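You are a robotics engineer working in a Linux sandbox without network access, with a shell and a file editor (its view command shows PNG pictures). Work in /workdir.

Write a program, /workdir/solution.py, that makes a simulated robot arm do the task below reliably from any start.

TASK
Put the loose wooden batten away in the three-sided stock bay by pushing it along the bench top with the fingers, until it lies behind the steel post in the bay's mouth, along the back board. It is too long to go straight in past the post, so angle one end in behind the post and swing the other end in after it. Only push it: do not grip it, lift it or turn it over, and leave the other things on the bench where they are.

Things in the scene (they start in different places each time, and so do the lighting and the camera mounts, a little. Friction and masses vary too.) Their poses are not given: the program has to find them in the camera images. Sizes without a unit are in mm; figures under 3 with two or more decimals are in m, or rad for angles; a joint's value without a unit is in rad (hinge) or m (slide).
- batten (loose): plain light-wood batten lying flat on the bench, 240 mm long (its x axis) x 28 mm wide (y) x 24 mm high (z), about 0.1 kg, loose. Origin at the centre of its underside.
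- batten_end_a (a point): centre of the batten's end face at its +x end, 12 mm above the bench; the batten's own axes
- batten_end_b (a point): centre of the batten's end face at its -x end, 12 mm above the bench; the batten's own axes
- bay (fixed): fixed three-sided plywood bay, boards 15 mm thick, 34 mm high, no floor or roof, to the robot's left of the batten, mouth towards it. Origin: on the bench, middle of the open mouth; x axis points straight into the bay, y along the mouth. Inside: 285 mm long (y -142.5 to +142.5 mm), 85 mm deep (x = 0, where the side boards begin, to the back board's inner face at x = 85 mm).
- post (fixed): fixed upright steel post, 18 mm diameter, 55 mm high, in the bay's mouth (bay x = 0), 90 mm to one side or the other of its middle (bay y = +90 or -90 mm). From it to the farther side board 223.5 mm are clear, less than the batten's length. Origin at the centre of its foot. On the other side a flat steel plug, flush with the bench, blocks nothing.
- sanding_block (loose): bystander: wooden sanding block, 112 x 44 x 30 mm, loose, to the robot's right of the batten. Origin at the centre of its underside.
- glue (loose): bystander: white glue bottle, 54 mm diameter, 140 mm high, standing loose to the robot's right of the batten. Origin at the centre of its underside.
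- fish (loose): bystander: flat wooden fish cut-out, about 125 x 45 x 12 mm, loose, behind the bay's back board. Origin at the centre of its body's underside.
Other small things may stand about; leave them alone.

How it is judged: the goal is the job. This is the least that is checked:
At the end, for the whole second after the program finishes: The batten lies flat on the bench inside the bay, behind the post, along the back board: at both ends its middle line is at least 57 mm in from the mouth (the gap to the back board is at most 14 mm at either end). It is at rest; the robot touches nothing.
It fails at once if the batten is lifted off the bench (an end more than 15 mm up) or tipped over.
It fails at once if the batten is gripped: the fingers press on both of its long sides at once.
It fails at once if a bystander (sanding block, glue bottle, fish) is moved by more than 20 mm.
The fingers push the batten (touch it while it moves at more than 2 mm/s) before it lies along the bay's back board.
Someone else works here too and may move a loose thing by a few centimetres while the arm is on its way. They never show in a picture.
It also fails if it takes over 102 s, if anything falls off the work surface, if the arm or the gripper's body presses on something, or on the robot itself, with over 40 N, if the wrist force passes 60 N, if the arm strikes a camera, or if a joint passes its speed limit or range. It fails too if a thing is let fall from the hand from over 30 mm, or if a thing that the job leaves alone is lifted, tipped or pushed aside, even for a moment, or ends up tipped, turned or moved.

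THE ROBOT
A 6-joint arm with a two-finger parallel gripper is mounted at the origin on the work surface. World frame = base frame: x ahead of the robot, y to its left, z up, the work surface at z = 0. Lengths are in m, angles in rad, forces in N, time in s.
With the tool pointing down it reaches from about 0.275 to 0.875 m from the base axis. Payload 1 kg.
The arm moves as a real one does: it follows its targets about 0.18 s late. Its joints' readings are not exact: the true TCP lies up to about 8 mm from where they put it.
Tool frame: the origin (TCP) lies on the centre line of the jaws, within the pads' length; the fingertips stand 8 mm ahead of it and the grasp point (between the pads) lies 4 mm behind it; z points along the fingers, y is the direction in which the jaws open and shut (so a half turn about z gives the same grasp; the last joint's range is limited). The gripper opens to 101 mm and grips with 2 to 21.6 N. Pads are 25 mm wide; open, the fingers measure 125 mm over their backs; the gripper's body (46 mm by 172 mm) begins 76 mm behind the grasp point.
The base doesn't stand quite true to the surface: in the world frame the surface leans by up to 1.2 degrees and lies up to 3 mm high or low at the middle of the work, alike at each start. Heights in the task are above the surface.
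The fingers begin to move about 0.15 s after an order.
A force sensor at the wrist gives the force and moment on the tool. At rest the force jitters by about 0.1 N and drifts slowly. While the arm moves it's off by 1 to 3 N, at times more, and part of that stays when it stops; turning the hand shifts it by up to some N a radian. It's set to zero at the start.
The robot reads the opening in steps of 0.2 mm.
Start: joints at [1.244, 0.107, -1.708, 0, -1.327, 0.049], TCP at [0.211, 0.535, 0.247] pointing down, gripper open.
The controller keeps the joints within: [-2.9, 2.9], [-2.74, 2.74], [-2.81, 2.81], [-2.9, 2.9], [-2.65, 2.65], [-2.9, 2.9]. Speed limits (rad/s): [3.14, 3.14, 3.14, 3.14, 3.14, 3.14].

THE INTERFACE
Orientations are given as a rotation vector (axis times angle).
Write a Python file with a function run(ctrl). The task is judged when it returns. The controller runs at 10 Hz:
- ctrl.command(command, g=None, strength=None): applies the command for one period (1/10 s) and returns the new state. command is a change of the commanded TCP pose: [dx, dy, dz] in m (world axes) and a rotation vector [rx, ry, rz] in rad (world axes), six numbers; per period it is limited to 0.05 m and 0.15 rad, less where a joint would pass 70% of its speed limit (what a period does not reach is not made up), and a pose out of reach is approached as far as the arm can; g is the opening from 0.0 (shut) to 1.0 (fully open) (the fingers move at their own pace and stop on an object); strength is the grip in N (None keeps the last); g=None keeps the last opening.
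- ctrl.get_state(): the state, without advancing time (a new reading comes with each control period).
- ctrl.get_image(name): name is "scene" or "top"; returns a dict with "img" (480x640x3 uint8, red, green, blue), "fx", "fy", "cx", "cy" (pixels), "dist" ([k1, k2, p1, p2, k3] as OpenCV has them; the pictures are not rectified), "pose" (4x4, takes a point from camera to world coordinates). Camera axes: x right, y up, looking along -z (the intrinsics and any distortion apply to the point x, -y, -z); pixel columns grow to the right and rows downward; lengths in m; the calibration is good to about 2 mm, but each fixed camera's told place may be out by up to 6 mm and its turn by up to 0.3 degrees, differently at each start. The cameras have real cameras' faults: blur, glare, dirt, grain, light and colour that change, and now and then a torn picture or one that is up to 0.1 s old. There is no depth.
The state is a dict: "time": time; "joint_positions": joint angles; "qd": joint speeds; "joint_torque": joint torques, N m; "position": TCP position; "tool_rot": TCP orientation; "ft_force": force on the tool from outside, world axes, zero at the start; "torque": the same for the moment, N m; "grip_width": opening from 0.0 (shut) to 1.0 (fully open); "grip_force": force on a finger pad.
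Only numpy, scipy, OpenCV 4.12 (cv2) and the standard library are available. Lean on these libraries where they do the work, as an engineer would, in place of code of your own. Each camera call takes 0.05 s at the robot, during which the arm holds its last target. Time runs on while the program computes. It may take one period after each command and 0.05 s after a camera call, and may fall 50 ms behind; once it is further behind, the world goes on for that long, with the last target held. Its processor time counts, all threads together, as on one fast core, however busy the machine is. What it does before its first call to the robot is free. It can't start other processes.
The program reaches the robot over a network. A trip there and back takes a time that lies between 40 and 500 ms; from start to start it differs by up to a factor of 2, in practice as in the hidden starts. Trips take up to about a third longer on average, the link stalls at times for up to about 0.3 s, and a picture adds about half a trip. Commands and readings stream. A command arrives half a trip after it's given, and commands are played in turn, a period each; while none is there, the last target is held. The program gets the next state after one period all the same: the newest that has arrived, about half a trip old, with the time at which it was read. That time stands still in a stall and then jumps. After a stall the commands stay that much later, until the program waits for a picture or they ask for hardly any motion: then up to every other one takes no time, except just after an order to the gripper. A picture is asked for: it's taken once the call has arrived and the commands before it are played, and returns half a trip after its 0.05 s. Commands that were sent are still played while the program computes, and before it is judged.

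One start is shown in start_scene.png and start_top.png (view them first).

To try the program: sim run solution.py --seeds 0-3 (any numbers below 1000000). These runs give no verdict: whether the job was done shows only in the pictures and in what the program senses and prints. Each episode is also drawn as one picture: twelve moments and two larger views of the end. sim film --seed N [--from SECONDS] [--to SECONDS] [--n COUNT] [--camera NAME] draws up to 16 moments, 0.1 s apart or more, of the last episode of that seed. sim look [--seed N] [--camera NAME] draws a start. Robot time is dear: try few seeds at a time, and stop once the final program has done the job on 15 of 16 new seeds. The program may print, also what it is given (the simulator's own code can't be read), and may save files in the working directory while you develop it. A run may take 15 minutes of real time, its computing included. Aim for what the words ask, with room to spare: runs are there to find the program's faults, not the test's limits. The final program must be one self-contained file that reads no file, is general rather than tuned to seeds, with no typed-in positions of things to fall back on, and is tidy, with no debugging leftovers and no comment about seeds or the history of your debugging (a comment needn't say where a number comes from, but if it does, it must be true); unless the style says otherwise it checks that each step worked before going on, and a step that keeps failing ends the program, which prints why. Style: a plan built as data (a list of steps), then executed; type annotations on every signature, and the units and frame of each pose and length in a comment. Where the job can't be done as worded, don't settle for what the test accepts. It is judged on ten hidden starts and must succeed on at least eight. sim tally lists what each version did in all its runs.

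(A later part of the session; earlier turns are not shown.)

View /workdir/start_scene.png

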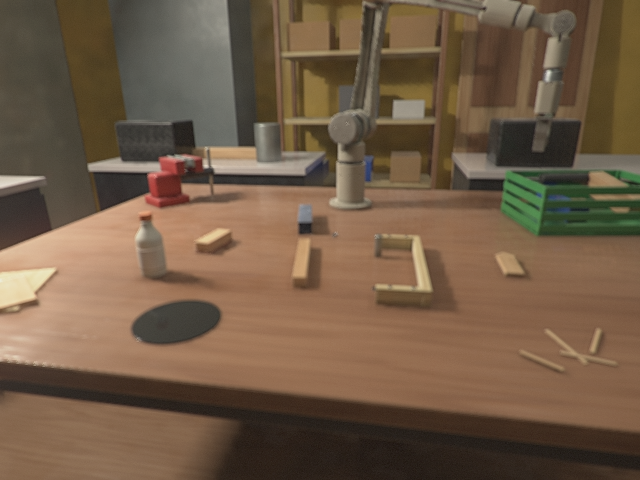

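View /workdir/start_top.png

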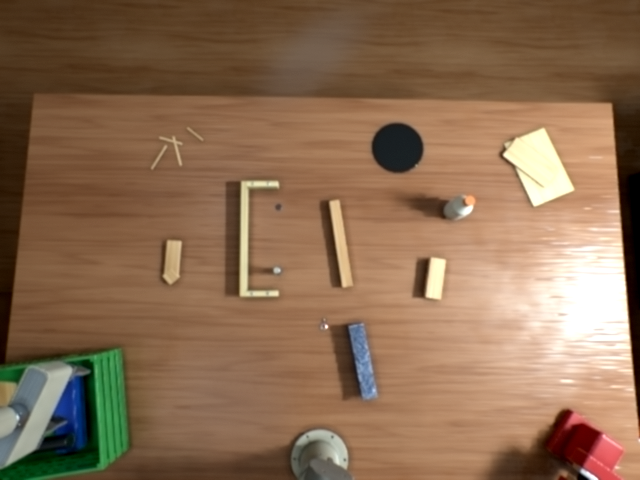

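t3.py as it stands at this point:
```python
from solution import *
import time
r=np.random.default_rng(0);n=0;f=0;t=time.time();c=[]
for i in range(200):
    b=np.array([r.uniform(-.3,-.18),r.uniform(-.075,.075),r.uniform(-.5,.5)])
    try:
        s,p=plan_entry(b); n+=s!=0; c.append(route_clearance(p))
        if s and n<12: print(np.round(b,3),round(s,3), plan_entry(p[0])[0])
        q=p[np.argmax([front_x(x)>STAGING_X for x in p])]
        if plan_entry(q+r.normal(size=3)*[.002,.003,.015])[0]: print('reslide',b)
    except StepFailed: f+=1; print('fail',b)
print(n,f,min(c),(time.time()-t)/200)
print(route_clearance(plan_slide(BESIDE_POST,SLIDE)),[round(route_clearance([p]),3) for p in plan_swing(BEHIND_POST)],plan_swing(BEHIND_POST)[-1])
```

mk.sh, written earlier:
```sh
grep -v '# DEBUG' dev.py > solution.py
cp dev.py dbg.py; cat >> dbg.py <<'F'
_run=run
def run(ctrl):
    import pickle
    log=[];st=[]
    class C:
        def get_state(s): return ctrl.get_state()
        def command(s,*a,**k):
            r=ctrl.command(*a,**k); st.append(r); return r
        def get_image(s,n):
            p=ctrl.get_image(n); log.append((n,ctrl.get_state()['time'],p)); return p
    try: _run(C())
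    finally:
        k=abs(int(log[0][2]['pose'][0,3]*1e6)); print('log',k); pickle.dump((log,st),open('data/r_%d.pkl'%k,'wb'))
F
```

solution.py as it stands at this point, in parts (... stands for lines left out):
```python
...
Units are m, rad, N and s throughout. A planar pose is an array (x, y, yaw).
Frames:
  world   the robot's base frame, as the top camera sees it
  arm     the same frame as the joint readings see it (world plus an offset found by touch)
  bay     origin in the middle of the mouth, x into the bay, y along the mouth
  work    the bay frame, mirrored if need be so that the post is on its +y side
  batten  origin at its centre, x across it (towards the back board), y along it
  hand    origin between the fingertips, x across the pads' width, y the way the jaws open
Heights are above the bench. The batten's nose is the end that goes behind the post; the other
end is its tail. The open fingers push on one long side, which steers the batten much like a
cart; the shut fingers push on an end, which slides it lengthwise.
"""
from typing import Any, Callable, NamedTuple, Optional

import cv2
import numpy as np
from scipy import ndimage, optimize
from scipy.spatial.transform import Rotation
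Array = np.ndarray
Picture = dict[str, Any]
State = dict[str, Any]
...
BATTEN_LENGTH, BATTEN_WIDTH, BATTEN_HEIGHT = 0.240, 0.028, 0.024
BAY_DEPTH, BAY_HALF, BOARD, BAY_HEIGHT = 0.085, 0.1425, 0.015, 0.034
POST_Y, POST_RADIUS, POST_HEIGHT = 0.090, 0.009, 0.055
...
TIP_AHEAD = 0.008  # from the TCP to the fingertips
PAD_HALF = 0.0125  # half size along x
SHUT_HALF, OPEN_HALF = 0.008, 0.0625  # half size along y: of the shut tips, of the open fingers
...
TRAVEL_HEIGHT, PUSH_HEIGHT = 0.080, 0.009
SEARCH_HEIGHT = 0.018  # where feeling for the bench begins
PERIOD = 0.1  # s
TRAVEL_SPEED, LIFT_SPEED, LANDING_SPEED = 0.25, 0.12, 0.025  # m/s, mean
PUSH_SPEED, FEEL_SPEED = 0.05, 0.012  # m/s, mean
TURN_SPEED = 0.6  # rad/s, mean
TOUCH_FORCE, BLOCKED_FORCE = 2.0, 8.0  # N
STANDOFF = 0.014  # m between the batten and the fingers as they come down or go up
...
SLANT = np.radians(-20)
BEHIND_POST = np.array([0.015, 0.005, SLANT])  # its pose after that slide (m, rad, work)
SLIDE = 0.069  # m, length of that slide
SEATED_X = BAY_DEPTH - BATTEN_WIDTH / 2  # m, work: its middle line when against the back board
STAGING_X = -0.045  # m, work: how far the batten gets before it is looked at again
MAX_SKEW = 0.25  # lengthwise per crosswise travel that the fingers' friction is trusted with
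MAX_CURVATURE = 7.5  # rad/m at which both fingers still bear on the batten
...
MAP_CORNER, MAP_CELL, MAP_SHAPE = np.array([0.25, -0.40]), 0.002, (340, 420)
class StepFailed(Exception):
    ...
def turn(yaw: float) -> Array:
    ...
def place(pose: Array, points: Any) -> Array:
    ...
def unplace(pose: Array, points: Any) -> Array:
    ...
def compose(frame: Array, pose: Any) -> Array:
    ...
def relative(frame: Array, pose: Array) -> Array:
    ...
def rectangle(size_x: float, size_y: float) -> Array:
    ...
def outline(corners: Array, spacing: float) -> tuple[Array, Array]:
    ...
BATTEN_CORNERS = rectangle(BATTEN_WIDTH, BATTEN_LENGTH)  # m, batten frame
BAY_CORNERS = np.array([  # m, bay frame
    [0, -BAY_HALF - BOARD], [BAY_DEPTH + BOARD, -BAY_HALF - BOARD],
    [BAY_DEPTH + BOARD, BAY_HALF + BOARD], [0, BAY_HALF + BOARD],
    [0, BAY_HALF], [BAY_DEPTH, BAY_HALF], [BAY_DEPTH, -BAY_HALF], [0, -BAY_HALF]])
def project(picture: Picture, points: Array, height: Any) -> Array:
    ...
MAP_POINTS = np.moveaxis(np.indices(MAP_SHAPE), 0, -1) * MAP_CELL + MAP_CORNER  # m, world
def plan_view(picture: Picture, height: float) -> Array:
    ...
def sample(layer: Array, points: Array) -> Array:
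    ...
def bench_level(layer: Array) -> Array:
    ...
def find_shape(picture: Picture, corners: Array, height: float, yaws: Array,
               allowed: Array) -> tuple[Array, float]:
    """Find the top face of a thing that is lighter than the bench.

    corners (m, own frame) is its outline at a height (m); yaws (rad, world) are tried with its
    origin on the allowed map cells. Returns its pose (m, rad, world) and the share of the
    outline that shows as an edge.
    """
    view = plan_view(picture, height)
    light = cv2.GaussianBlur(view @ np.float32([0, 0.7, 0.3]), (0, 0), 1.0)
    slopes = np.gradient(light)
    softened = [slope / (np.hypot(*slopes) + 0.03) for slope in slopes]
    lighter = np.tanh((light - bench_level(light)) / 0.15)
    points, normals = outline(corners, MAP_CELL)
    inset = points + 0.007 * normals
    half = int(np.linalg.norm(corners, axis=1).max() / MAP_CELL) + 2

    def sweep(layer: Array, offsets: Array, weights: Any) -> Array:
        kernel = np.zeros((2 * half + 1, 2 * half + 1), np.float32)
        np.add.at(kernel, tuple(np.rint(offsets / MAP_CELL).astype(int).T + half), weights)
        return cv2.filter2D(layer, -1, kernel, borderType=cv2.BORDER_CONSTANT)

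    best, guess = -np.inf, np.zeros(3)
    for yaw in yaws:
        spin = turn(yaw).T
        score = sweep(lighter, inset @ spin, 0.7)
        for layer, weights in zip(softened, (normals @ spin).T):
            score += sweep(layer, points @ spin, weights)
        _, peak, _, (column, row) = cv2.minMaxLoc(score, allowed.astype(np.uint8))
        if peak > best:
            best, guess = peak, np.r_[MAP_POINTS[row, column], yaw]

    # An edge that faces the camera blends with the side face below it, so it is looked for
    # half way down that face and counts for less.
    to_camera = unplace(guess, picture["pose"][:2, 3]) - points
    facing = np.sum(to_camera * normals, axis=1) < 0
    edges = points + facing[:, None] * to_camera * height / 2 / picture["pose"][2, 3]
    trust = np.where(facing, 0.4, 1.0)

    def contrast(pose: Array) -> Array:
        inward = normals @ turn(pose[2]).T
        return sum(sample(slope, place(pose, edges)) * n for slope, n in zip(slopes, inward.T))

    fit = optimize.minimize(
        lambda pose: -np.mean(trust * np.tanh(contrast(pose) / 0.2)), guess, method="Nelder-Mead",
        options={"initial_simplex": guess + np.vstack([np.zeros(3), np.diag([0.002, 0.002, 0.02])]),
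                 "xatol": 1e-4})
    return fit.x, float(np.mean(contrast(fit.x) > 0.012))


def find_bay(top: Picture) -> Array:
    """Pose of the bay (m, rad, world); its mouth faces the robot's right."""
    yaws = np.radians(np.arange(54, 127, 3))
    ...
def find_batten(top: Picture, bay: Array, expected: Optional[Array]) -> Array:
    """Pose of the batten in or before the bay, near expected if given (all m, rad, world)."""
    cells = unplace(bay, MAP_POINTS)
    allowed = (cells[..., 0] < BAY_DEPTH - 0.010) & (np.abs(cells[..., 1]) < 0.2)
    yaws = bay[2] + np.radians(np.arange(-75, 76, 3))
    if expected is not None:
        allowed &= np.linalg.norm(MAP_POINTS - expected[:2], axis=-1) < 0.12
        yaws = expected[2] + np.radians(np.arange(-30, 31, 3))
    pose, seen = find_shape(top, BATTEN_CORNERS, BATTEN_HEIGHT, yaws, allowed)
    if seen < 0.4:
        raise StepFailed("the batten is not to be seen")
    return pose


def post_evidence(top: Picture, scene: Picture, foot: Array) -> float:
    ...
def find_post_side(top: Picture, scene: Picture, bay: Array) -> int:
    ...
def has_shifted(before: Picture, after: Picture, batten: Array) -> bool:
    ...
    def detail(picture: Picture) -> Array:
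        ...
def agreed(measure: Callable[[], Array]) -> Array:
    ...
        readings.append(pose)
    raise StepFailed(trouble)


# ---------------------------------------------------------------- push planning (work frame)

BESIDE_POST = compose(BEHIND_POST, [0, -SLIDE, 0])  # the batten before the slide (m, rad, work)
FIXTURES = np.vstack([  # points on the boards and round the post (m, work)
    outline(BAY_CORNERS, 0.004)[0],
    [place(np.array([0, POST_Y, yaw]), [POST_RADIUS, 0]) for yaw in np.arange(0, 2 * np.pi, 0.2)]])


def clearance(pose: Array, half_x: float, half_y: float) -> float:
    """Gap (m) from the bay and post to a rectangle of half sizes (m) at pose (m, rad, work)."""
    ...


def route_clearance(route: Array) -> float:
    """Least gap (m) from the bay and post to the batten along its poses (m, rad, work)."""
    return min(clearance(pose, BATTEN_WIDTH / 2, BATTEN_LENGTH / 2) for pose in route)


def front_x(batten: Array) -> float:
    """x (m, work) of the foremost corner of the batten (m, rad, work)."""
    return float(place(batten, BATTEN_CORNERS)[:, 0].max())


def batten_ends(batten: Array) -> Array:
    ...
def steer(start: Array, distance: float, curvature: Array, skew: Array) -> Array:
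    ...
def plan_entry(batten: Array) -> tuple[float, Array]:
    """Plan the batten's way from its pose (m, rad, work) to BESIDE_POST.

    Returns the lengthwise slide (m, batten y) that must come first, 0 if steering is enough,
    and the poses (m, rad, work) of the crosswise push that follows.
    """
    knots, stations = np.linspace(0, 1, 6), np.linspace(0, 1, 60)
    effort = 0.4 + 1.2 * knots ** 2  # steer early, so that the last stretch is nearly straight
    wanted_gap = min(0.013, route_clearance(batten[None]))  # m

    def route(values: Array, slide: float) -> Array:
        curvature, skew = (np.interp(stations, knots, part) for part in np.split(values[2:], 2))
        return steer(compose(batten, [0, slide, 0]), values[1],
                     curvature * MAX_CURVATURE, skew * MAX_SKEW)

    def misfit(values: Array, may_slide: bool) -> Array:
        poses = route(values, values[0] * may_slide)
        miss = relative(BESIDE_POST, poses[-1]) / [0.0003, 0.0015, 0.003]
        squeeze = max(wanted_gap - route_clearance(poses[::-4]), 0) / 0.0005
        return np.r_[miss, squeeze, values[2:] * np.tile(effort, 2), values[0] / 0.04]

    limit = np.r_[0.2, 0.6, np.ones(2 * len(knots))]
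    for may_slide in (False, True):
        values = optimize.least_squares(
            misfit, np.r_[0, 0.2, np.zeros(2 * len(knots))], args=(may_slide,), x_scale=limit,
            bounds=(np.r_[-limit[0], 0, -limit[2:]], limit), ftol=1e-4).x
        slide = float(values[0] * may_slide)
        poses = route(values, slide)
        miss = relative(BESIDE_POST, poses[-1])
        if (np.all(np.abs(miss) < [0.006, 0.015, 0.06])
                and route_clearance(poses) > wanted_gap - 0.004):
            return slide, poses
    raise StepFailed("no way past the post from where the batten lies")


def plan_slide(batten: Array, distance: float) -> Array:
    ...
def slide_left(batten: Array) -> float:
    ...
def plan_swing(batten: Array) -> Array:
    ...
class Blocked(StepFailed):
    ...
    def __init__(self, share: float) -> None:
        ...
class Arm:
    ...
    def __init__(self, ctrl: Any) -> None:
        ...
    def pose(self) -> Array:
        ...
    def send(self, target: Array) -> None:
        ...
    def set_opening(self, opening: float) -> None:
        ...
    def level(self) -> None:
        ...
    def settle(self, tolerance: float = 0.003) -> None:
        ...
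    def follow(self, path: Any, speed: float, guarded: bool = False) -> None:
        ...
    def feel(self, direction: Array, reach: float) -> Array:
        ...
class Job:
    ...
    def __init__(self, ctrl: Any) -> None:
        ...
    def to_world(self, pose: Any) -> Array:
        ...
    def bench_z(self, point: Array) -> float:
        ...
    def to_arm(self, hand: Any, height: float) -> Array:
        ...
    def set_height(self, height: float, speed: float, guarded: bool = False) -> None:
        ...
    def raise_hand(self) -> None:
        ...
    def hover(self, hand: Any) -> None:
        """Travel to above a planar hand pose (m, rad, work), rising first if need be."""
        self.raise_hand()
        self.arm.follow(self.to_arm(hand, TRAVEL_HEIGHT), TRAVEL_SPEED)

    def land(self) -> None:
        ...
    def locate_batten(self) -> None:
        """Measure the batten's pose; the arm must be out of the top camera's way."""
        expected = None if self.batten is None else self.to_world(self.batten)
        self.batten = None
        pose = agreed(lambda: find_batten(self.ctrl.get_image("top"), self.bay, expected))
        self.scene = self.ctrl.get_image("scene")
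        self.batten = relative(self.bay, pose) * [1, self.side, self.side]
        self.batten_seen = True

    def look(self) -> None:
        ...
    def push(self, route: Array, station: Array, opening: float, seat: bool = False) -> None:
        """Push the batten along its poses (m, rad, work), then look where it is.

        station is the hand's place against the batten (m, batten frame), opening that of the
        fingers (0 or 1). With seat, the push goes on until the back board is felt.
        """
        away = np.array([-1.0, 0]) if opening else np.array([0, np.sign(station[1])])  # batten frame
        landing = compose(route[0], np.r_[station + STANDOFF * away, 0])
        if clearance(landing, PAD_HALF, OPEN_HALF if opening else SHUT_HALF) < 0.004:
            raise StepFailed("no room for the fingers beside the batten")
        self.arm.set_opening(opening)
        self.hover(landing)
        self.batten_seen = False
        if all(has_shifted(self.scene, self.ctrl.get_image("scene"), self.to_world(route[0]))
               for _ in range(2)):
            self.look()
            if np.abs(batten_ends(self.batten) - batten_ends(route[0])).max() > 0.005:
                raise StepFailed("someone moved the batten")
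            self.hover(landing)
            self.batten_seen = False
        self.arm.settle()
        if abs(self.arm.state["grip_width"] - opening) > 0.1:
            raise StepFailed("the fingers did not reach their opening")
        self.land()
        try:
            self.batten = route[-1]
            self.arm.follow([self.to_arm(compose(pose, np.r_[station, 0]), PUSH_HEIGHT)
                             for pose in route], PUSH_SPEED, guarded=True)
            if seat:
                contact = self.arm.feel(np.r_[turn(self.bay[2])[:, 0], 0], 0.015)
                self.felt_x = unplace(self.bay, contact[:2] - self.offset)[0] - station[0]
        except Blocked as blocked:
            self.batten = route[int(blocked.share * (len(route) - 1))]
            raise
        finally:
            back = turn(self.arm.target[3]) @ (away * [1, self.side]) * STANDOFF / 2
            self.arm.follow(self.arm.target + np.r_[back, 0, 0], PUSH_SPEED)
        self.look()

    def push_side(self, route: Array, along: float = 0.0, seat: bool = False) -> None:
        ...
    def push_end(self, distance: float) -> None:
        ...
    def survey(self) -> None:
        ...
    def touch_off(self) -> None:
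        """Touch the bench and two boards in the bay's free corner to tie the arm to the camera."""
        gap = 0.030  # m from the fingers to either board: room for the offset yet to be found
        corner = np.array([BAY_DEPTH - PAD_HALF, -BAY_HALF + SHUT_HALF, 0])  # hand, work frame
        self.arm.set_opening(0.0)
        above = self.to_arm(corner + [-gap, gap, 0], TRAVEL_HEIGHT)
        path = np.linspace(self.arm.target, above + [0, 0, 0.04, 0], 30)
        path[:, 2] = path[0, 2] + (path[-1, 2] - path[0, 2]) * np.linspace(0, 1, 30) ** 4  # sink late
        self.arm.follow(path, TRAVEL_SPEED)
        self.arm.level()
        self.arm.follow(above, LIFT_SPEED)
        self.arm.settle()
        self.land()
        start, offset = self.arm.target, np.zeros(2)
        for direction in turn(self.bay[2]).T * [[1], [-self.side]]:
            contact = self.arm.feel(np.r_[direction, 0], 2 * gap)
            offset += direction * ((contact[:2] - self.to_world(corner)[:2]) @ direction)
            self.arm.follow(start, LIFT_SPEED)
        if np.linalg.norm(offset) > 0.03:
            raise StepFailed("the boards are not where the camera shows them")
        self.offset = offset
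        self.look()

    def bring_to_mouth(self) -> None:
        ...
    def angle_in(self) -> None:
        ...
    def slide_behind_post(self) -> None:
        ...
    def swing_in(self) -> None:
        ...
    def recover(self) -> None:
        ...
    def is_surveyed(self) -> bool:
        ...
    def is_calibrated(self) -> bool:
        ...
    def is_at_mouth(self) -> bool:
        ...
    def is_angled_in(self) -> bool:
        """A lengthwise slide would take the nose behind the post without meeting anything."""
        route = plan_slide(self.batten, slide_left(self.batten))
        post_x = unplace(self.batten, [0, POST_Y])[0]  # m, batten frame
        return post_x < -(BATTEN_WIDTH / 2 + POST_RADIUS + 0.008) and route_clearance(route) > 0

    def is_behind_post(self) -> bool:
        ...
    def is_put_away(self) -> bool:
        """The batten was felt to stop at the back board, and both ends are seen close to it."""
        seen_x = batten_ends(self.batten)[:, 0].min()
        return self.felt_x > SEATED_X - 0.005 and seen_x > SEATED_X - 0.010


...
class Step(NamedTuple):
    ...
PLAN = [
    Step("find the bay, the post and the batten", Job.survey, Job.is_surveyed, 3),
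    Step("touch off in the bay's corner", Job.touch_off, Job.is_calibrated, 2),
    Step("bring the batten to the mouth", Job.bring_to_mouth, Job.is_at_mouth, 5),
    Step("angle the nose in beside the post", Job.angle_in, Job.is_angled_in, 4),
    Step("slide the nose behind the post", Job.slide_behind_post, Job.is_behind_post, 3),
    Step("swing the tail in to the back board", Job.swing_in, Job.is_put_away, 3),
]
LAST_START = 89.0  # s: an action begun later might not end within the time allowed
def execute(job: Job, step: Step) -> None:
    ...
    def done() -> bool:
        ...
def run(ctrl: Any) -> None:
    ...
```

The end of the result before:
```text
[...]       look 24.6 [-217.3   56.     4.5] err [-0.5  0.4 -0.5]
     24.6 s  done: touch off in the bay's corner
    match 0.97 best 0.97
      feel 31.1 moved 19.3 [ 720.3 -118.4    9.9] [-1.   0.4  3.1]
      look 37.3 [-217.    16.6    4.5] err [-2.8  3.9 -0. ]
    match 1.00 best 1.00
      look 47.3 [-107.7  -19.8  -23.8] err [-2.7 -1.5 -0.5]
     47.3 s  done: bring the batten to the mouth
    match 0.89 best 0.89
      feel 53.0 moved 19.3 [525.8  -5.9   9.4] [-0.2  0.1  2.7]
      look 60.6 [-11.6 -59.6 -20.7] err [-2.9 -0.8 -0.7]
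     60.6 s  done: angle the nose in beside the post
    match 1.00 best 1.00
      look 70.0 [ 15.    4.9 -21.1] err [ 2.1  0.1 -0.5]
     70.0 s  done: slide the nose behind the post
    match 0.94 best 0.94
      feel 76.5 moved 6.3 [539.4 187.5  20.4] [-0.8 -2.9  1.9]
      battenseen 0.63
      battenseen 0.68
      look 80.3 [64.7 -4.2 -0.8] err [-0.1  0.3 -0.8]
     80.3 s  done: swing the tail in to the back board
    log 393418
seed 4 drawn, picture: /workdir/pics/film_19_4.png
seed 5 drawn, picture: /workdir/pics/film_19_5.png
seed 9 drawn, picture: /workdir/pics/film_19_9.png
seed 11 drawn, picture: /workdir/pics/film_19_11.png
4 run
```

```bash
cd /workdir; python3 - <<'E'
s=open('dev.py').read()
def rep(a,b):
    global s
    assert s.count(a)==1,a
    s=s.replace(a,b)
a=s.index('FIXTURES = ');b=s.index('def front_x')
s=s[:a]+'''BATTEN_HALF = (BATTEN_WIDTH / 2, BATTEN_LENGTH / 2)  # m, batten frame
FIXTURES = np.vstack([  # circles (x, y, radius; m, work): the post, and points on the boards
    [0, POST_Y, POST_RADIUS],
    np.pad(np.vstack([BAY_CORNERS, outline(BAY_CORNERS, 0.006)[0]]), ((0, 0), (0, 1)))])


def clearance(poses: Array, half: tuple[float, float]) -> Array:
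    """Gap (m) from the fixtures to a rectangle of half sizes (m) at each pose (m, rad, work)."""
    x, y, yaw = np.atleast_2d(poses).T[..., None]
    dx, dy = FIXTURES[:, 0] - x, FIXTURES[:, 1] - y
    across = np.abs(dx * np.cos(yaw) + dy * np.sin(yaw)) - half[0]
    along = np.abs(dy * np.cos(yaw) - dx * np.sin(yaw)) - half[1]
    gaps = np.where((across > 0) & (along > 0), np.hypot(across, along), np.maximum(across, along))
    return (gaps - FIXTURES[:, 2]).min(axis=1)


'''+s[b:]
rep("route_clearance(batten[None])","clearance(batten, BATTEN_HALF).min()")
rep("max(wanted_gap - route_clearance(poses[::-4]), 0) / 0.0005","np.maximum(wanted_gap - clearance(poses, BATTEN_HALF), 0) / 0.001")
rep("route_clearance(poses) >","clearance(poses, BATTEN_HALF).min() >")
rep("values[0] / 0.04","values[0] / 0.06")
rep("clearance(landing, PAD_HALF, OPEN_HALF if opening else SHUT_HALF) <","clearance(landing, (PAD_HALF, OPEN_HALF if opening else SHUT_HALF)).min() <")
rep("        return post_x < -(BATTEN_WIDTH / 2 + POST_RADIUS + 0.008) and route_clearance(route) > 0","        return (post_x < -(BATTEN_WIDTH / 2 + POST_RADIUS + 0.008)\n                and clearance(route, BATTEN_HALF).min() > 0)")
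rep('''        pose = agreed(lambda: find_batten(self.ctrl.get_image("top"), self.bay, expected))
        self.scene = self.ctrl.get_image("scene")
''','''        self.scene = self.ctrl.get_image("scene")
        pose = agreed(lambda: find_batten(self.ctrl.get_image("top"), self.bay, expected))
''')
rep('''    fit = optimize.minimize(
        lambda pose: -np.mean(trust * np.tanh(contrast(pose) / 0.2)), guess, method="Nelder-Mead",
        options={"initial_simplex": guess + np.vstack([np.zeros(3), np.diag([0.002, 0.002, 0.02])]),
                 "xatol": 1e-4})
''','''    simplex = guess + np.vstack([np.zeros(3), np.diag([0.002, 0.002, 0.02])])
    fit = optimize.minimize(
        lambda pose: -np.mean(trust * np.tanh(np.maximum(contrast(pose), 0) / 0.2)), guess,
        method="Nelder-Mead", options={"initial_simplex": simplex, "xatol": 1e-4})
''')
rep('''- station[0]
''','''- station[0]
                print("  felt_x %.1f" % (self.felt_x * 1e3))  # DEBUG
''')
open('dev.py','w').write(s)
E
sh mk.sh; sed -i '2i route_clearance=lambda p: clearance(np.array(p),BATTEN_HALF).min()' t3.py; OMP_NUM_THREADS=1 python3 t3.py
cat > t4.py <<'E'
from solution import *
import pickle,glob
for f in sorted(glob.glob('data/r_*')):
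    T=[p for n,t,p in pickle.load(open(f,'rb'))[0] if n=='top']; bay=find_bay(T[0])
    print(f,[np.round(batten_ends(relative(bay,find_batten(p,bay,compose(bay,[.065,0,0]))))[:,0]*1e3,1) for p in T[-2:]],end=' ')
    try: print('EMPTY BAY ->',relative(bay,find_batten(T[0],bay,compose(bay,[.065,0,0]))))
    except StepFailed as e: print(e)
E
python3 t4.py
sed 's/beyond = BAY_DEPTH if .*/beyond = BAY_DEPTH/' dbg.py > late.py; sim run late.py --seeds 9
```

```text
[-0.242  0.058  0.434] -0.053 0.0
[-0.194  0.047  0.168] -0.043 0.0
[-0.19   0.04   0.415] -0.072 0.0
[-0.182  0.071  0.004] -0.053 0.0
reslide [-0.19365901  0.057358    0.04956841]
[-0.187  0.008  0.422] -0.041 0.0
[-0.201  0.027  0.44 ] -0.057 0.0
[-0.205  0.063  0.403] -0.087 0.0
7 0 0.010201072094271119 0.14120150923728944
0.01595957238918324 [np.float64(0.016), np.float64(0.016), np.float64(0.015), np.float64(0.015), np.float64(0.015), np.float64(0.014), np.float64(0.014), np.float64(0.014), np.float64(0.013), np.float64(0.013), np.float64(0.013), np.float64(0.012), np.float64(0.012), np.float64(0.012), np.float64(0.011), np.float64(0.011), np.float64(0.01), np.float64(0.01), np.float64(0.01), np.float64(0.009), np.float64(0.009), np.float64(0.009), np.float64(0.009), np.float64(0.008), np.float64(0.008), np.float64(0.008), np.float64(0.007), np.float64(0.007), np.float64(0.007), np.float64(0.006), np.float64(0.006)] [ 6.49708742e-02 -3.81121338e-03 -5.55111512e-17]
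data/r_386559.pkl [array([66.9, 67.1]), array([66.9, 67.1])] the batten is not to be seen
data/r_387583.pkl [array([68.9, 68.8]), array([68.9, 68.8])] EMPTY BAY -> [ 0.09289103 -0.01531124 -0.00043941]
data/r_393418.pkl [array([66.5, 66.3]), array([66.9, 66.9])] EMPTY BAY -> [ 0.09008573 -0.01821516  0.00026914]
data/r_396598.pkl [array([69., 65.]), array([68.6, 68.4])] EMPTY BAY -> [0.07384928 0.04121477 0.19516936]
data/r_396879.pkl [array([68.1, 67.3]), array([68.2, 67.2])] EMPTY BAY -> [0.09016801 0.0397009  0.00061553]
data/r_404270.pkl [array([69.6, 62.2]), array([69.8, 62.2])] EMPTY BAY -> [0.09096666 0.03765822 0.00832632]
seed 9: ran (75.87 s, 6.88 s of it while the program computed)
  peaks (forces smoothed over 0.04 s; joint_speed as a share of its limit): {'wrist_N': 14.05, 'joint_speed': 0.34}; upsets: ['batten was moved 22 mm at 25.3 s']
  printed:
    cap 0.04 shaft 0.01
    cap 0.41 shaft 0.46
      bay [598.5 138.4  95.4] -1
      look 4.5 [-262.3  -54.9  -13.8] err None
      4.5 s  done: find the bay, the post and the batten
      feel 11.9 moved 15.1 [491.2 170.8  11.1] [-1.5 -0.6  4.6]
      feel 15.3 moved 21.5 [488.6 192.   20.1] [ 0.7 -3.2  0.7]
      feel 20.2 moved 38.8 [452.1 167.1  20.2] [ 2.6 -0.2 -2.7]
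      offset [-7.7 -9.6]
      look 23.7 [-262.   -54.3  -13.8] err [ 0.1  0.6 -0. ]
     23.7 s  done: touch off in the bay's corner
    match 0.68 best 0.85
    match 0.71 best 0.90
      look 30.1 [-271.1  -74.5  -13.7] err [ -3.9 -21.8   0. ]
    bring the batten to the mouth: someone moved the batten
    match 0.92 best 0.92
      feel 37.0 moved 22.1 [ 555.7 -186.8    7.3] [-2.2  0.4  4.8]
      look 46.4 [-75.2 -43.8 -10.2] err [-1.7 -1.2 -0.3]
     46.4 s  done: bring the batten to the mouth
    match 0.93 best 0.93
      look 55.4 [-10.8 -60.  -20.4] err [-2.  -0.8 -0.4]
     55.4 s  done: angle the nose in beside the post
    match 1.00 best 1.00
      look 64.6 [ 14.5   4.9 -20.6] err [ 1.2  0.  -0.3]
     64.6 s  done: slide the nose behind the post
    match 0.99 best 0.99
      feel 71.1 moved 6.3 [557.6 169.9  20. ] [-0.2 -3.5  1.4]
      felt_x 70.5
      battenseen 0.55
      battenseen 0.55
      look 74.5 [67.7 -4.9  0.2] err [ 2.8 -0.6  0.2]
     74.5 s  done: swing the tail in to the back board
    log 396879
seed 9 drawn, picture: /workdir/pics/film_20_9.png
1 run
```

```bash
cd /workdir; python3 - <<'E'
s=open('dev.py').read()
def rep(a,b):
    global s
    assert s.count(a)==1,a
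    s=s.replace(a,b)
rep('''    if seen < 0.4:
''','''    on_back_board = front_x(relative(bay, pose)) > BAY_DEPTH + 0.006
    if seen < 0.4 or on_back_board:
''')
rep("seen_x > SEATED_X - 0.010","seen_x > SEATED_X - 0.012")
s+='''    nose_x, tail_x = 1000 * batten_ends(job.batten)[:, 0]  # mm, work
    print(f"The batten lies {1000 * job.felt_x:.0f} mm in by touch; "
          f"its ends {nose_x:.0f} and {tail_x:.0f} mm in by sight.")
'''
rep('''    hand    origin''' if False else "Heights are above the bench.","Heights are above the bench.")
rep("inset = points + 0.007 * normals","inset = points + 0.007 * normals  # m, own frame")
rep("TRAVEL_HEIGHT)\n        path =","TRAVEL_HEIGHT)  # m, rad, arm\n        path =")
rep("STANDOFF * away, 0])","STANDOFF * away, 0])  # m, rad, work")
rep("* STANDOFF / 2","* STANDOFF / 2  # m, arm")
rep("  # hand, work frame","  # hand pose: m, rad, work")
open('dev.py','w').write(s)
E
sh mk.sh; sed -n '255,$p' solution.py; sim run solution.py --seeds 100-103
```

```text
        green = np.log(picture["img"][..., 1].astype(np.float32) + 15)
        return np.tanh((cv2.GaussianBlur(green, (0, 0), 1.5)
                        - cv2.GaussianBlur(green, (0, 0), 4.0)) / 0.08)

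    corners = place(batten, BATTEN_CORNERS)
    pixels = np.vstack([project(before, corners, height) for height in (0.0, BATTEN_HEIGHT)])
    mask = np.zeros(before["img"].shape[:2], np.uint8)
    cv2.fillConvexPoly(mask, cv2.convexHull(pixels.astype(np.int32)), 1)
    mask = cv2.dilate(mask, np.ones((13, 13), np.uint8))
    x, y, width, height = cv2.boundingRect(mask)
    box = np.s_[y:y + height, x:x + width]
    reach = 35  # pixels
    window = np.pad(detail(after), reach, "reflect")[y:y + height + 2 * reach,
                                                     x:x + width + 2 * reach]
    match = cv2.matchTemplate(window, detail(before)[box], cv2.TM_CCORR_NORMED, mask=mask[box])
    in_place = match[reach - 1:reach + 2, reach - 1:reach + 2].max()
    return bool(in_place < 0.4 or match.max() > in_place + 0.03)


def agreed(measure: Callable[[], Array]) -> Array:
    """Measure a pose (m, rad) until two readings agree, which rules out a torn picture."""
    readings, trouble = [], "no two pictures agree"
    for _ in range(5):
        try:
            pose = measure()
        except StepFailed as error:
            trouble = str(error)
            continue
        for earlier in readings:
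            if np.all(np.abs(pose - earlier) < [0.003, 0.003, 0.02]):
                return (pose + earlier) / 2
        readings.append(pose)
    raise StepFailed(trouble)


# ---------------------------------------------------------------- push planning (work frame)

BESIDE_POST = compose(BEHIND_POST, [0, -SLIDE, 0])  # the batten before the slide (m, rad, work)
BATTEN_HALF = (BATTEN_WIDTH / 2, BATTEN_LENGTH / 2)  # m, batten frame
FIXTURES = np.vstack([  # circles (x, y, radius; m, work): the post, and points on the boards
    [0, POST_Y, POST_RADIUS],
    np.pad(np.vstack([BAY_CORNERS, outline(BAY_CORNERS, 0.006)[0]]), ((0, 0), (0, 1)))])


def clearance(poses: Array, half: tuple[float, float]) -> Array:
    """Gap (m) from the fixtures to a rectangle of half sizes (m) at each pose (m, rad, work)."""
    x, y, yaw = np.atleast_2d(poses).T[..., None]
    dx, dy = FIXTURES[:, 0] - x, FIXTURES[:, 1] - y
    across = np.abs(dx * np.cos(yaw) + dy * np.sin(yaw)) - half[0]
    along = np.abs(dy * np.cos(yaw) - dx * np.sin(yaw)) - half[1]
    gaps = np.where((across > 0) & (along > 0), np.hypot(across, along), np.maximum(across, along))
    return (gaps - FIXTURES[:, 2]).min(axis=1)


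def front_x(batten: Array) -> float:
    """x (m, work) of the foremost corner of the batten (m, rad, work)."""
    return float(place(batten, BATTEN_CORNERS)[:, 0].max())


def batten_ends(batten: Array) -> Array:
    """Centres of the nose and the tail (m, work) of the batten (m, rad, work)."""
    return place(batten, [[0, BATTEN_LENGTH / 2], [0, -BATTEN_LENGTH / 2]])


def steer(start: Array, distance: float, curvature: Array, skew: Array) -> Array:
    """Poses (m, rad, work) of the batten pushed crosswise over a distance (m) from start.

    curvature (rad/m) and skew (m lengthwise per m) are given for equal stretches of the way.
    """
    stretch = distance / len(curvature)
    yaw = start[2] + (np.cumsum(curvature) - curvature / 2) * stretch
    steps = np.c_[np.cos(yaw) - skew * np.sin(yaw), np.sin(yaw) + skew * np.cos(yaw), curvature]
    return np.vstack([start, start + np.cumsum(steps * stretch, axis=0)])


def plan_entry(batten: Array) -> tuple[float, Array]:
    """Plan the batten's way from its pose (m, rad, work) to BESIDE_POST.

    Returns the lengthwise slide (m, batten y) that must come first, 0 if steering is enough,
    and the poses (m, rad, work) of the crosswise push that follows.
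    """
    knots, stations = np.linspace(0, 1, 6), np.linspace(0, 1, 60)
    effort = 0.4 + 1.2 * knots ** 2  # steer early, so that the last stretch is nearly straight
    wanted_gap = min(0.013, clearance(batten, BATTEN_HALF).min())  # m

    def route(values: Array, slide: float) -> Array:
        curvature, skew = (np.interp(stations, knots, part) for part in np.split(values[2:], 2))
        return steer(compose(batten, [0, slide, 0]), values[1],
                     curvature * MAX_CURVATURE, skew * MAX_SKEW)

    def misfit(values: Array, may_slide: bool) -> Array:
        poses = route(values, values[0] * may_slide)
        miss = relative(BESIDE_POST, poses[-1]) / [0.0003, 0.0015, 0.003]
        squeeze = np.maximum(wanted_gap - clearance(poses, BATTEN_HALF), 0) / 0.001
        return np.r_[miss, squeeze, values[2:] * np.tile(effort, 2), values[0] / 0.06]

    limit = np.r_[0.2, 0.6, np.ones(2 * len(knots))]
    for may_slide in (False, True):
        values = optimize.least_squares(
            misfit, np.r_[0, 0.2, np.zeros(2 * len(knots))], args=(may_slide,), x_scale=limit,
            bounds=(np.r_[-limit[0], 0, -limit[2:]], limit), ftol=1e-4).x
        slide = float(values[0] * may_slide)
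        poses = route(values, slide)
        miss = relative(BESIDE_POST, poses[-1])
        if (np.all(np.abs(miss) < [0.006, 0.015, 0.06])
                and clearance(poses, BATTEN_HALF).min() > wanted_gap - 0.004):
            return slide, poses
    raise StepFailed("no way past the post from where the batten lies")


def plan_slide(batten: Array, distance: float) -> Array:
    """Poses (m, rad, work) of the batten slid lengthwise by a distance (m, batten y)."""
    return np.linspace(batten, compose(batten, [0, distance, 0]), 20)


def slide_left(batten: Array) -> float:
    """How far (m, batten y) the batten (m, rad, work) has yet to slide behind the post."""
    return float((batten_ends(BEHIND_POST)[0, 1] - batten_ends(batten)[0, 1]) / np.cos(batten[2]))


def plan_swing(batten: Array) -> Array:
    """Poses (m, rad, work) that bring the batten square to the back board, 5 mm short of it."""
    room = max(SEATED_X - 0.005 - batten[0], 0.001)
    return steer(batten, room, np.full(30, -batten[2] / room), np.zeros(30))


# ---------------------------------------------------------------- the arm (arm frame)

class Blocked(StepFailed):
    """A guarded move met something; share says how much of the path had been sent."""

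    def __init__(self, share: float) -> None:
        super().__init__("the fingers met unexpected resistance")
        self.share = share


class Arm:
    """Moves the downward-pointing hand. A pose is (x, y, z, yaw) of the TCP (m, rad, arm)."""

    def __init__(self, ctrl: Any) -> None:
        self.ctrl = ctrl
        self.state: State = ctrl.get_state()
        self.target = self.pose()

    def pose(self) -> Array:
        """The newest reading of the pose."""
        x_axis = Rotation.from_rotvec(self.state["tool_rot"]).apply([1, 0, 0])
        return np.r_[self.state["position"], np.arctan2(x_axis[1], x_axis[0])]

    def send(self, target: Array) -> None:
        """Command a pose for one period."""
        change = target - self.target
        self.state = self.ctrl.command(np.r_[change[:3], 0, 0, change[3]])
        self.target = np.array(target)

    def set_opening(self, opening: float) -> None:
        """Order the fingers to an opening (0 shut, 1 open)."""
        self.state = self.ctrl.command(np.zeros(6), g=opening)

    def level(self) -> None:
        """Point the hand straight down, and count the commands from where it is.

        To be called after a move: at the start the hand stands some mm off its commanded pose.
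        """
        for _ in range(3):
            self.settle(0.020)
        self.target = self.pose()
        upright = Rotation.from_euler("xz", [np.pi, self.target[3]])
        lean = upright * Rotation.from_rotvec(self.state["tool_rot"]).inv()
        self.state = self.ctrl.command(np.r_[0, 0, 0, lean.as_rotvec()])

    def settle(self, tolerance: float = 0.003) -> None:
        """Wait until the readings show the hand at rest within tolerance (m) of its target."""
        for _ in range(25):
            before, time = self.pose(), self.state["time"]
            self.send(self.target)
            elapsed = self.state["time"] - time
            if (np.linalg.norm((self.pose() - before)[:3]) < 0.006 * elapsed
                    and np.linalg.norm((self.pose() - self.target)[:3]) < tolerance):
                return
        self.target = self.pose()
        raise StepFailed("the arm did not reach its target")

    def follow(self, path: Any, speed: float, guarded: bool = False) -> None:
        """Move through poses at a mean speed (m/s), easing in and out.

        A guarded move gives way and raises Blocked if the wrist force changes too much.
        """
        path = np.vstack([self.target, path])
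        legs = np.diff(path, axis=0)
        times = np.r_[0, np.cumsum(np.maximum(np.linalg.norm(legs[:, :3], axis=1) / speed,
                                              np.abs(legs[:, 3]) / TURN_SPEED) + 1e-9)]
        count = max(4, int(np.ceil(times[-1] / PERIOD)))
        free = self.state["ft_force"]
        for phase in np.arange(1, count + 1) / count:
            share = phase * phase * (3 - 2 * phase)
            self.send(np.array([np.interp(share * times[-1], times, axis) for axis in path.T]))
            load = self.state["ft_force"] - free
            if guarded and np.linalg.norm(load) > BLOCKED_FORCE:
                self.follow(self.pose() + np.r_[0.003 * load / np.linalg.norm(load), 0], LIFT_SPEED)
                raise Blocked(share)

    def feel(self, direction: Array, reach: float) -> Array:
        """Creep along a unit direction (arm) to a contact within reach (m); the TCP there (m, arm).

        The target never leads the readings by much, which bounds the force if the link stalls.
        """
        self.settle()
        start, free = self.state["position"], self.state["ft_force"]
        sent, deadline = 0.0, self.state["time"] + 3 + 3 * reach / FEEL_SPEED
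        while self.state["time"] < deadline:
            moved = (self.state["position"] - start) @ direction
            if (free - self.state["ft_force"]) @ direction > TOUCH_FORCE:
                contact = np.array(self.state["position"])
                self.send(self.target - np.r_[direction, 0] * (sent - moved + 0.002))
                return contact
            if moved > reach:
                break
            step = np.clip(moved + 0.006 - sent, 0, FEEL_SPEED * PERIOD)
            sent += step
            self.send(self.target + np.r_[direction, 0] * step)
        raise StepFailed("felt nothing where a surface should be")


# ---------------------------------------------------------------- the job

class Job:
    """What is known about the bench, with the actions and checks that the plan is made of."""

    def __init__(self, ctrl: Any) -> None:
        self.ctrl = ctrl
        self.arm = Arm(ctrl)
        self.bay = np.zeros(3)  # m, rad, world
        self.side = 0  # sign of the post's y in the bay frame
        self.batten: Optional[Array] = None  # m, rad, work
        self.batten_seen = False  # whether that pose was seen since the last push
        self.scene: Picture = {}  # the scene camera's picture at that time
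        self.offset: Optional[Array] = None  # m, arm minus world, x and y
        self.bench_points: list[Array] = []  # m, arm
        self.felt_x = 0.0  # m, work: the batten's middle line when it was felt to stop

    # Frames and moves

    def to_world(self, pose: Any) -> Array:
        """A planar pose (m, rad): work -> world."""
        return compose(self.bay, np.asarray(pose) * [1, self.side, self.side])

    def bench_z(self, point: Array) -> float:
        """z of the bench under a point (m, arm): the flattest plane that fits the touches."""
        if not self.bench_points:
            return 0.0
        centre = np.mean(self.bench_points, axis=0)
        spread = np.array(self.bench_points) - centre
        slope = np.linalg.solve(spread[:, :2].T @ spread[:, :2] + 0.03 ** 2 * np.eye(2),
                                spread[:, :2].T @ spread[:, 2])
        return float(centre[2] + slope @ (point - centre[:2]))

    def to_arm(self, hand: Any, height: float) -> Array:
        """Arm pose for a planar hand pose (m, rad, work) and a height of the fingertips (m)."""
        world = self.to_world(hand)
        point = world[:2] + (0 if self.offset is None else self.offset)
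        return np.r_[point, self.bench_z(point) + height + TIP_AHEAD, world[2]]

    def set_height(self, height: float, speed: float, guarded: bool = False) -> None:
        """Move the fingertips straight up or down to a height (m) at a speed (m/s)."""
        target = self.arm.target.copy()
        target[2] = self.bench_z(target[:2]) + height + TIP_AHEAD
        self.arm.follow(target, speed, guarded)

    def raise_hand(self) -> None:
        """Rise to travelling height if the fingers are down."""
        if self.arm.target[2] < self.bench_z(self.arm.target[:2]) + TRAVEL_HEIGHT:
            self.set_height(TRAVEL_HEIGHT, LIFT_SPEED)

    def hover(self, hand: Any) -> None:
        """Travel to above a planar hand pose (m, rad, work), rising first if need be."""
        self.raise_hand()
        self.arm.follow(self.to_arm(hand, TRAVEL_HEIGHT), TRAVEL_SPEED)

    def land(self) -> None:
        """Lower the fingers to pushing height, feeling for the bench if it is unknown here."""
        self.set_height(BAY_HEIGHT + 0.004, LIFT_SPEED, guarded=True)
        here = self.arm.target[:2]
        if all(np.linalg.norm(point[:2] - here) > 0.22 for point in self.bench_points):
            self.set_height(SEARCH_HEIGHT, LANDING_SPEED, guarded=True)
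            contact = self.arm.feel(np.array([0, 0, -1.0]), 2 * SEARCH_HEIGHT)
            self.bench_points.append(contact - [0, 0, TIP_AHEAD])
            self.set_height(PUSH_HEIGHT, LIFT_SPEED)
            self.arm.settle()
        else:
            self.set_height(PUSH_HEIGHT, LANDING_SPEED, guarded=True)

    def locate_batten(self) -> None:
        """Measure the batten's pose; the arm must be out of the top camera's way."""
        expected = None if self.batten is None else self.to_world(self.batten)
        self.batten = None
        self.scene = self.ctrl.get_image("scene")
        pose = agreed(lambda: find_batten(self.ctrl.get_image("top"), self.bay, expected))
        self.batten = relative(self.bay, pose) * [1, self.side, self.side]
        self.batten_seen = True

    def look(self) -> None:
        """Take the hand to beyond the batten, where the arm hides none of it, and locate it."""
        beyond = BAY_DEPTH if self.batten is None else front_x(self.batten)
        self.hover([beyond + 0.11, 0, 0])
        self.locate_batten()

    def push(self, route: Array, station: Array, opening: float, seat: bool = False) -> None:
        """Push the batten along its poses (m, rad, work), then look where it is.

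        station is the hand's place against the batten (m, batten frame), opening that of the
        fingers (0 or 1). With seat, the push goes on until the back board is felt.
        """
        away = np.array([-1.0, 0]) if opening else np.array([0, np.sign(station[1])])  # batten frame
        landing = compose(route[0], np.r_[station + STANDOFF * away, 0])  # m, rad, work
        if clearance(landing, (PAD_HALF, OPEN_HALF if opening else SHUT_HALF)).min() < 0.004:
            raise StepFailed("no room for the fingers beside the batten")
        self.arm.set_opening(opening)
        self.hover(landing)
        self.batten_seen = False
        if all(has_shifted(self.scene, self.ctrl.get_image("scene"), self.to_world(route[0]))
               for _ in range(2)):
            self.look()
            if np.abs(batten_ends(self.batten) - batten_ends(route[0])).max() > 0.005:
                raise StepFailed("someone moved the batten")
            self.hover(landing)
            self.batten_seen = False
        self.arm.settle()
        if abs(self.arm.state["grip_width"] - opening) > 0.1:
            raise StepFailed("the fingers did not reach their opening")
        self.land()
        try:
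            self.batten = route[-1]
            self.arm.follow([self.to_arm(compose(pose, np.r_[station, 0]), PUSH_HEIGHT)
                             for pose in route], PUSH_SPEED, guarded=True)
            if seat:
                contact = self.arm.feel(np.r_[turn(self.bay[2])[:, 0], 0], 0.015)
                self.felt_x = unplace(self.bay, contact[:2] - self.offset)[0] - station[0]
        except Blocked as blocked:
            self.batten = route[int(blocked.share * (len(route) - 1))]
            raise
        finally:
            back = turn(self.arm.target[3]) @ (away * [1, self.side]) * STANDOFF / 2  # m, arm
            self.arm.follow(self.arm.target + np.r_[back, 0, 0], PUSH_SPEED)
        self.look()

    def push_side(self, route: Array, along: float = 0.0, seat: bool = False) -> None:
        """Push along poses (m, rad, work) with the open fingers centred at along (m, batten y)."""
        self.push(route, np.array([-BATTEN_WIDTH / 2 - PAD_HALF, along]), 1.0, seat)

    def push_end(self, distance: float) -> None:
        """Slide the batten lengthwise by a distance (m, batten y) with the shut fingers."""
        station = np.array([0, -np.copysign(BATTEN_LENGTH / 2 + SHUT_HALF, distance)])
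        self.push(plan_slide(self.batten, distance), station, 0.0)

    # Actions

    def survey(self) -> None:
        """Find the bay, the post and the batten from the start pose."""
        self.bay = agreed(lambda: find_bay(self.ctrl.get_image("top")))
        self.side = find_post_side(self.ctrl.get_image("top"), self.ctrl.get_image("scene"),
                                   self.bay)
        self.locate_batten()

    def touch_off(self) -> None:
        """Touch the bench and two boards in the bay's free corner to tie the arm to the camera."""
        gap = 0.030  # m from the fingers to either board: room for the offset yet to be found
        corner = np.array([BAY_DEPTH - PAD_HALF, -BAY_HALF + SHUT_HALF, 0])  # hand pose: m, rad, work
        self.arm.set_opening(0.0)
        above = self.to_arm(corner + [-gap, gap, 0], TRAVEL_HEIGHT)  # m, rad, arm
        path = np.linspace(self.arm.target, above + [0, 0, 0.04, 0], 30)
        path[:, 2] = path[0, 2] + (path[-1, 2] - path[0, 2]) * np.linspace(0, 1, 30) ** 4  # sink late
        self.arm.follow(path, TRAVEL_SPEED)
        self.arm.level()
        self.arm.follow(above, LIFT_SPEED)
        self.arm.settle()
        self.land()
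        start, offset = self.arm.target, np.zeros(2)
        for direction in turn(self.bay[2]).T * [[1], [-self.side]]:
            contact = self.arm.feel(np.r_[direction, 0], 2 * gap)
            offset += direction * ((contact[:2] - self.to_world(corner)[:2]) @ direction)
            self.arm.follow(start, LIFT_SPEED)
        if np.linalg.norm(offset) > 0.03:
            raise StepFailed("the boards are not where the camera shows them")
        self.offset = offset
        self.look()

    def bring_to_mouth(self) -> None:
        """Steer the batten to just before the mouth, or first slide it to where that can be done."""
        slide, route = plan_entry(self.batten)
        if slide:
            self.push_end(slide)
        else:
            self.push_side(route[:np.argmax([front_x(pose) > STAGING_X for pose in route]) + 1])

    def angle_in(self) -> None:
        """Push the slanted batten on until its nose is in the bay, beside the post."""
        slide, route = plan_entry(self.batten)
        if slide:
            self.push_end(slide)
        else:
            self.push_side(route, along=-0.010)

    def slide_behind_post(self) -> None:
        """Push on the tail until the nose is behind the post."""
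        self.push_end(slide_left(self.batten))

    def swing_in(self) -> None:
        """Swing the tail in and press the batten lightly against the back board."""
        self.push_side(plan_swing(self.batten), along=-0.020 - self.batten[1], seat=True)

    def recover(self) -> None:
        """After a failed action: raise the hand and find out where the batten is."""
        self.raise_hand()
        if self.is_calibrated() and not self.is_surveyed():
            self.look()

    # Checks

    def is_surveyed(self) -> bool:
        """The batten's pose is one that was seen."""
        return self.batten is not None and self.batten_seen

    def is_calibrated(self) -> bool:
        """The offset between the arm and the camera is known."""
        return self.offset is not None

    def is_at_mouth(self) -> bool:
        """The batten is near enough to the bay for one more push to take it in."""
        return front_x(self.batten) > STAGING_X - 0.03

    def is_angled_in(self) -> bool:
        """A lengthwise slide would take the nose behind the post without meeting anything."""
        route = plan_slide(self.batten, slide_left(self.batten))
        post_x = unplace(self.batten, [0, POST_Y])[0]  # m, batten frame
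        return (post_x < -(BATTEN_WIDTH / 2 + POST_RADIUS + 0.008)
                and clearance(route, BATTEN_HALF).min() > 0)

    def is_behind_post(self) -> bool:
        """The nose is so far behind the post that the tail will clear the side board."""
        return slide_left(self.batten) < 0.010

    def is_put_away(self) -> bool:
        """The batten was felt to stop at the back board, and both ends are seen close to it."""
        seen_x = batten_ends(self.batten)[:, 0].min()
        return self.felt_x > SEATED_X - 0.005 and seen_x > SEATED_X - 0.012


# ---------------------------------------------------------------- the plan

class Step(NamedTuple):
    """An action that is repeated, up to tries times, until its check holds."""

    name: str
    action: Callable[[Job], None]
    check: Callable[[Job], bool]
    tries: int


PLAN = [
    Step("find the bay, the post and the batten", Job.survey, Job.is_surveyed, 3),
    Step("touch off in the bay's corner", Job.touch_off, Job.is_calibrated, 2),
    Step("bring the batten to the mouth", Job.bring_to_mouth, Job.is_at_mouth, 5),
    Step("angle the nose in beside the post", Job.angle_in, Job.is_angled_in, 4),
    Step("slide the nose behind the post", Job.slide_behind_post, Job.is_behind_post, 3),
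    Step("swing the tail in to the back board", Job.swing_in, Job.is_put_away, 3),
]
LAST_START = 89.0  # s: an action begun later might not end within the time allowed


def execute(job: Job, step: Step) -> None:
    """Carry out one step; raises StepFailed if its check cannot be made to hold."""
    def done() -> bool:
        return job.is_surveyed() and step.check(job)

    trouble = "its check does not hold"
    for _ in range(step.tries):
        if job.ctrl.get_state()["time"] > LAST_START:
            raise StepFailed("out of time")
        try:
            job.recover()
            if not done():
                step.action(job)
        except StepFailed as error:
            trouble = str(error)
            print(f"{step.name}: {trouble}")
        if done():
            return
    raise StepFailed(f"after {step.tries} tries, {trouble}")


def run(ctrl: Any) -> None:
    """Execute the plan, stopping at a step that keeps failing."""
    job = Job(ctrl)
    for step in PLAN:
        try:
            execute(job, step)
        except StepFailed as error:
            print(f"Gave up on '{step.name}': {error}")
            job.raise_hand()
            return
        print(f"{ctrl.get_state()['time']:5.1f} s  done: {step.name}")
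    nose_x, tail_x = 1000 * batten_ends(job.batten)[:, 0]  # mm, work
    print(f"The batten lies {1000 * job.felt_x:.0f} mm in by touch; "
          f"its ends {nose_x:.0f} and {tail_x:.0f} mm in by sight.")
seed 100: ran (71.91 s, 5.52 s of it while the program computed)
  peaks (forces smoothed over 0.04 s; joint_speed as a share of its limit): {'wrist_N': 13.15, 'joint_speed': 0.3}
  printed:
      5.3 s  done: find the bay, the post and the batten
     27.1 s  done: touch off in the bay's corner
     41.4 s  done: bring the batten to the mouth
     50.8 s  done: angle the nose in beside the post
     60.1 s  done: slide the nose behind the post
     70.5 s  done: swing the tail in to the back board
    The batten lies 72 mm in by touch; its ends 66 and 68 mm in by sight.
seed 101: ran (69.28 s, 5.52 s of it while the program computed)
  peaks (forces smoothed over 0.04 s; joint_speed as a share of its limit): {'wrist_N': 12.31, 'joint_speed': 0.3}
  printed:
      5.0 s  done: find the bay, the post and the batten
     25.3 s  done: touch off in the bay's corner
     39.4 s  done: bring the batten to the mouth
     48.7 s  done: angle the nose in beside the post
     57.7 s  done: slide the nose behind the post
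     67.9 s  done: swing the tail in to the back board
    The batten lies 72 mm in by touch; its ends 67 and 66 mm in by sight.
seed 102: ran (69.16 s, 5.48 s of it while the program computed)
  peaks (forces smoothed over 0.04 s; joint_speed as a share of its limit): {'wrist_N': 10.84, 'joint_speed': 0.39}; upsets: ['batten was moved 26 mm at 23.3 s']
  printed:
      5.2 s  done: find the bay, the post and the batten
     25.1 s  done: touch off in the bay's corner
     38.8 s  done: bring the batten to the mouth
     48.4 s  done: angle the nose in beside the post
     57.5 s  done: slide the nose behind the post
     67.7 s  done: swing the tail in to the back board
    The batten lies 72 mm in by touch; its ends 67 and 67 mm in by sight.
seed 103: ran (64.91 s, 5.47 s of it while the program computed)
  peaks (forces smoothed over 0.04 s; joint_speed as a share of its limit): {'wrist_N': 15.54, 'joint_speed': 0.36}; upsets: ['batten was moved 18 mm at 21.5 s']
  printed:
      4.5 s  done: find the bay, the post and the batten
     23.1 s  done: touch off in the bay's corner
     36.5 s  done: bring the batten to the mouth
     45.4 s  done: angle the nose in beside the post
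     54.2 s  done: slide the nose behind the post
     63.5 s  done: swing the tail in to the back board
    The batten lies 70 mm in by touch; its ends 67 and 68 mm in by sight.
seed 100 drawn, picture: /workdir/pics/film_24_100.png
seed 101 drawn, picture: /workdir/pics/film_24_101.png
seed 102 drawn, picture: /workdir/pics/film_24_102.png
seed 103 drawn, picture: /workdir/pics/film_24_103.png
4 run
```

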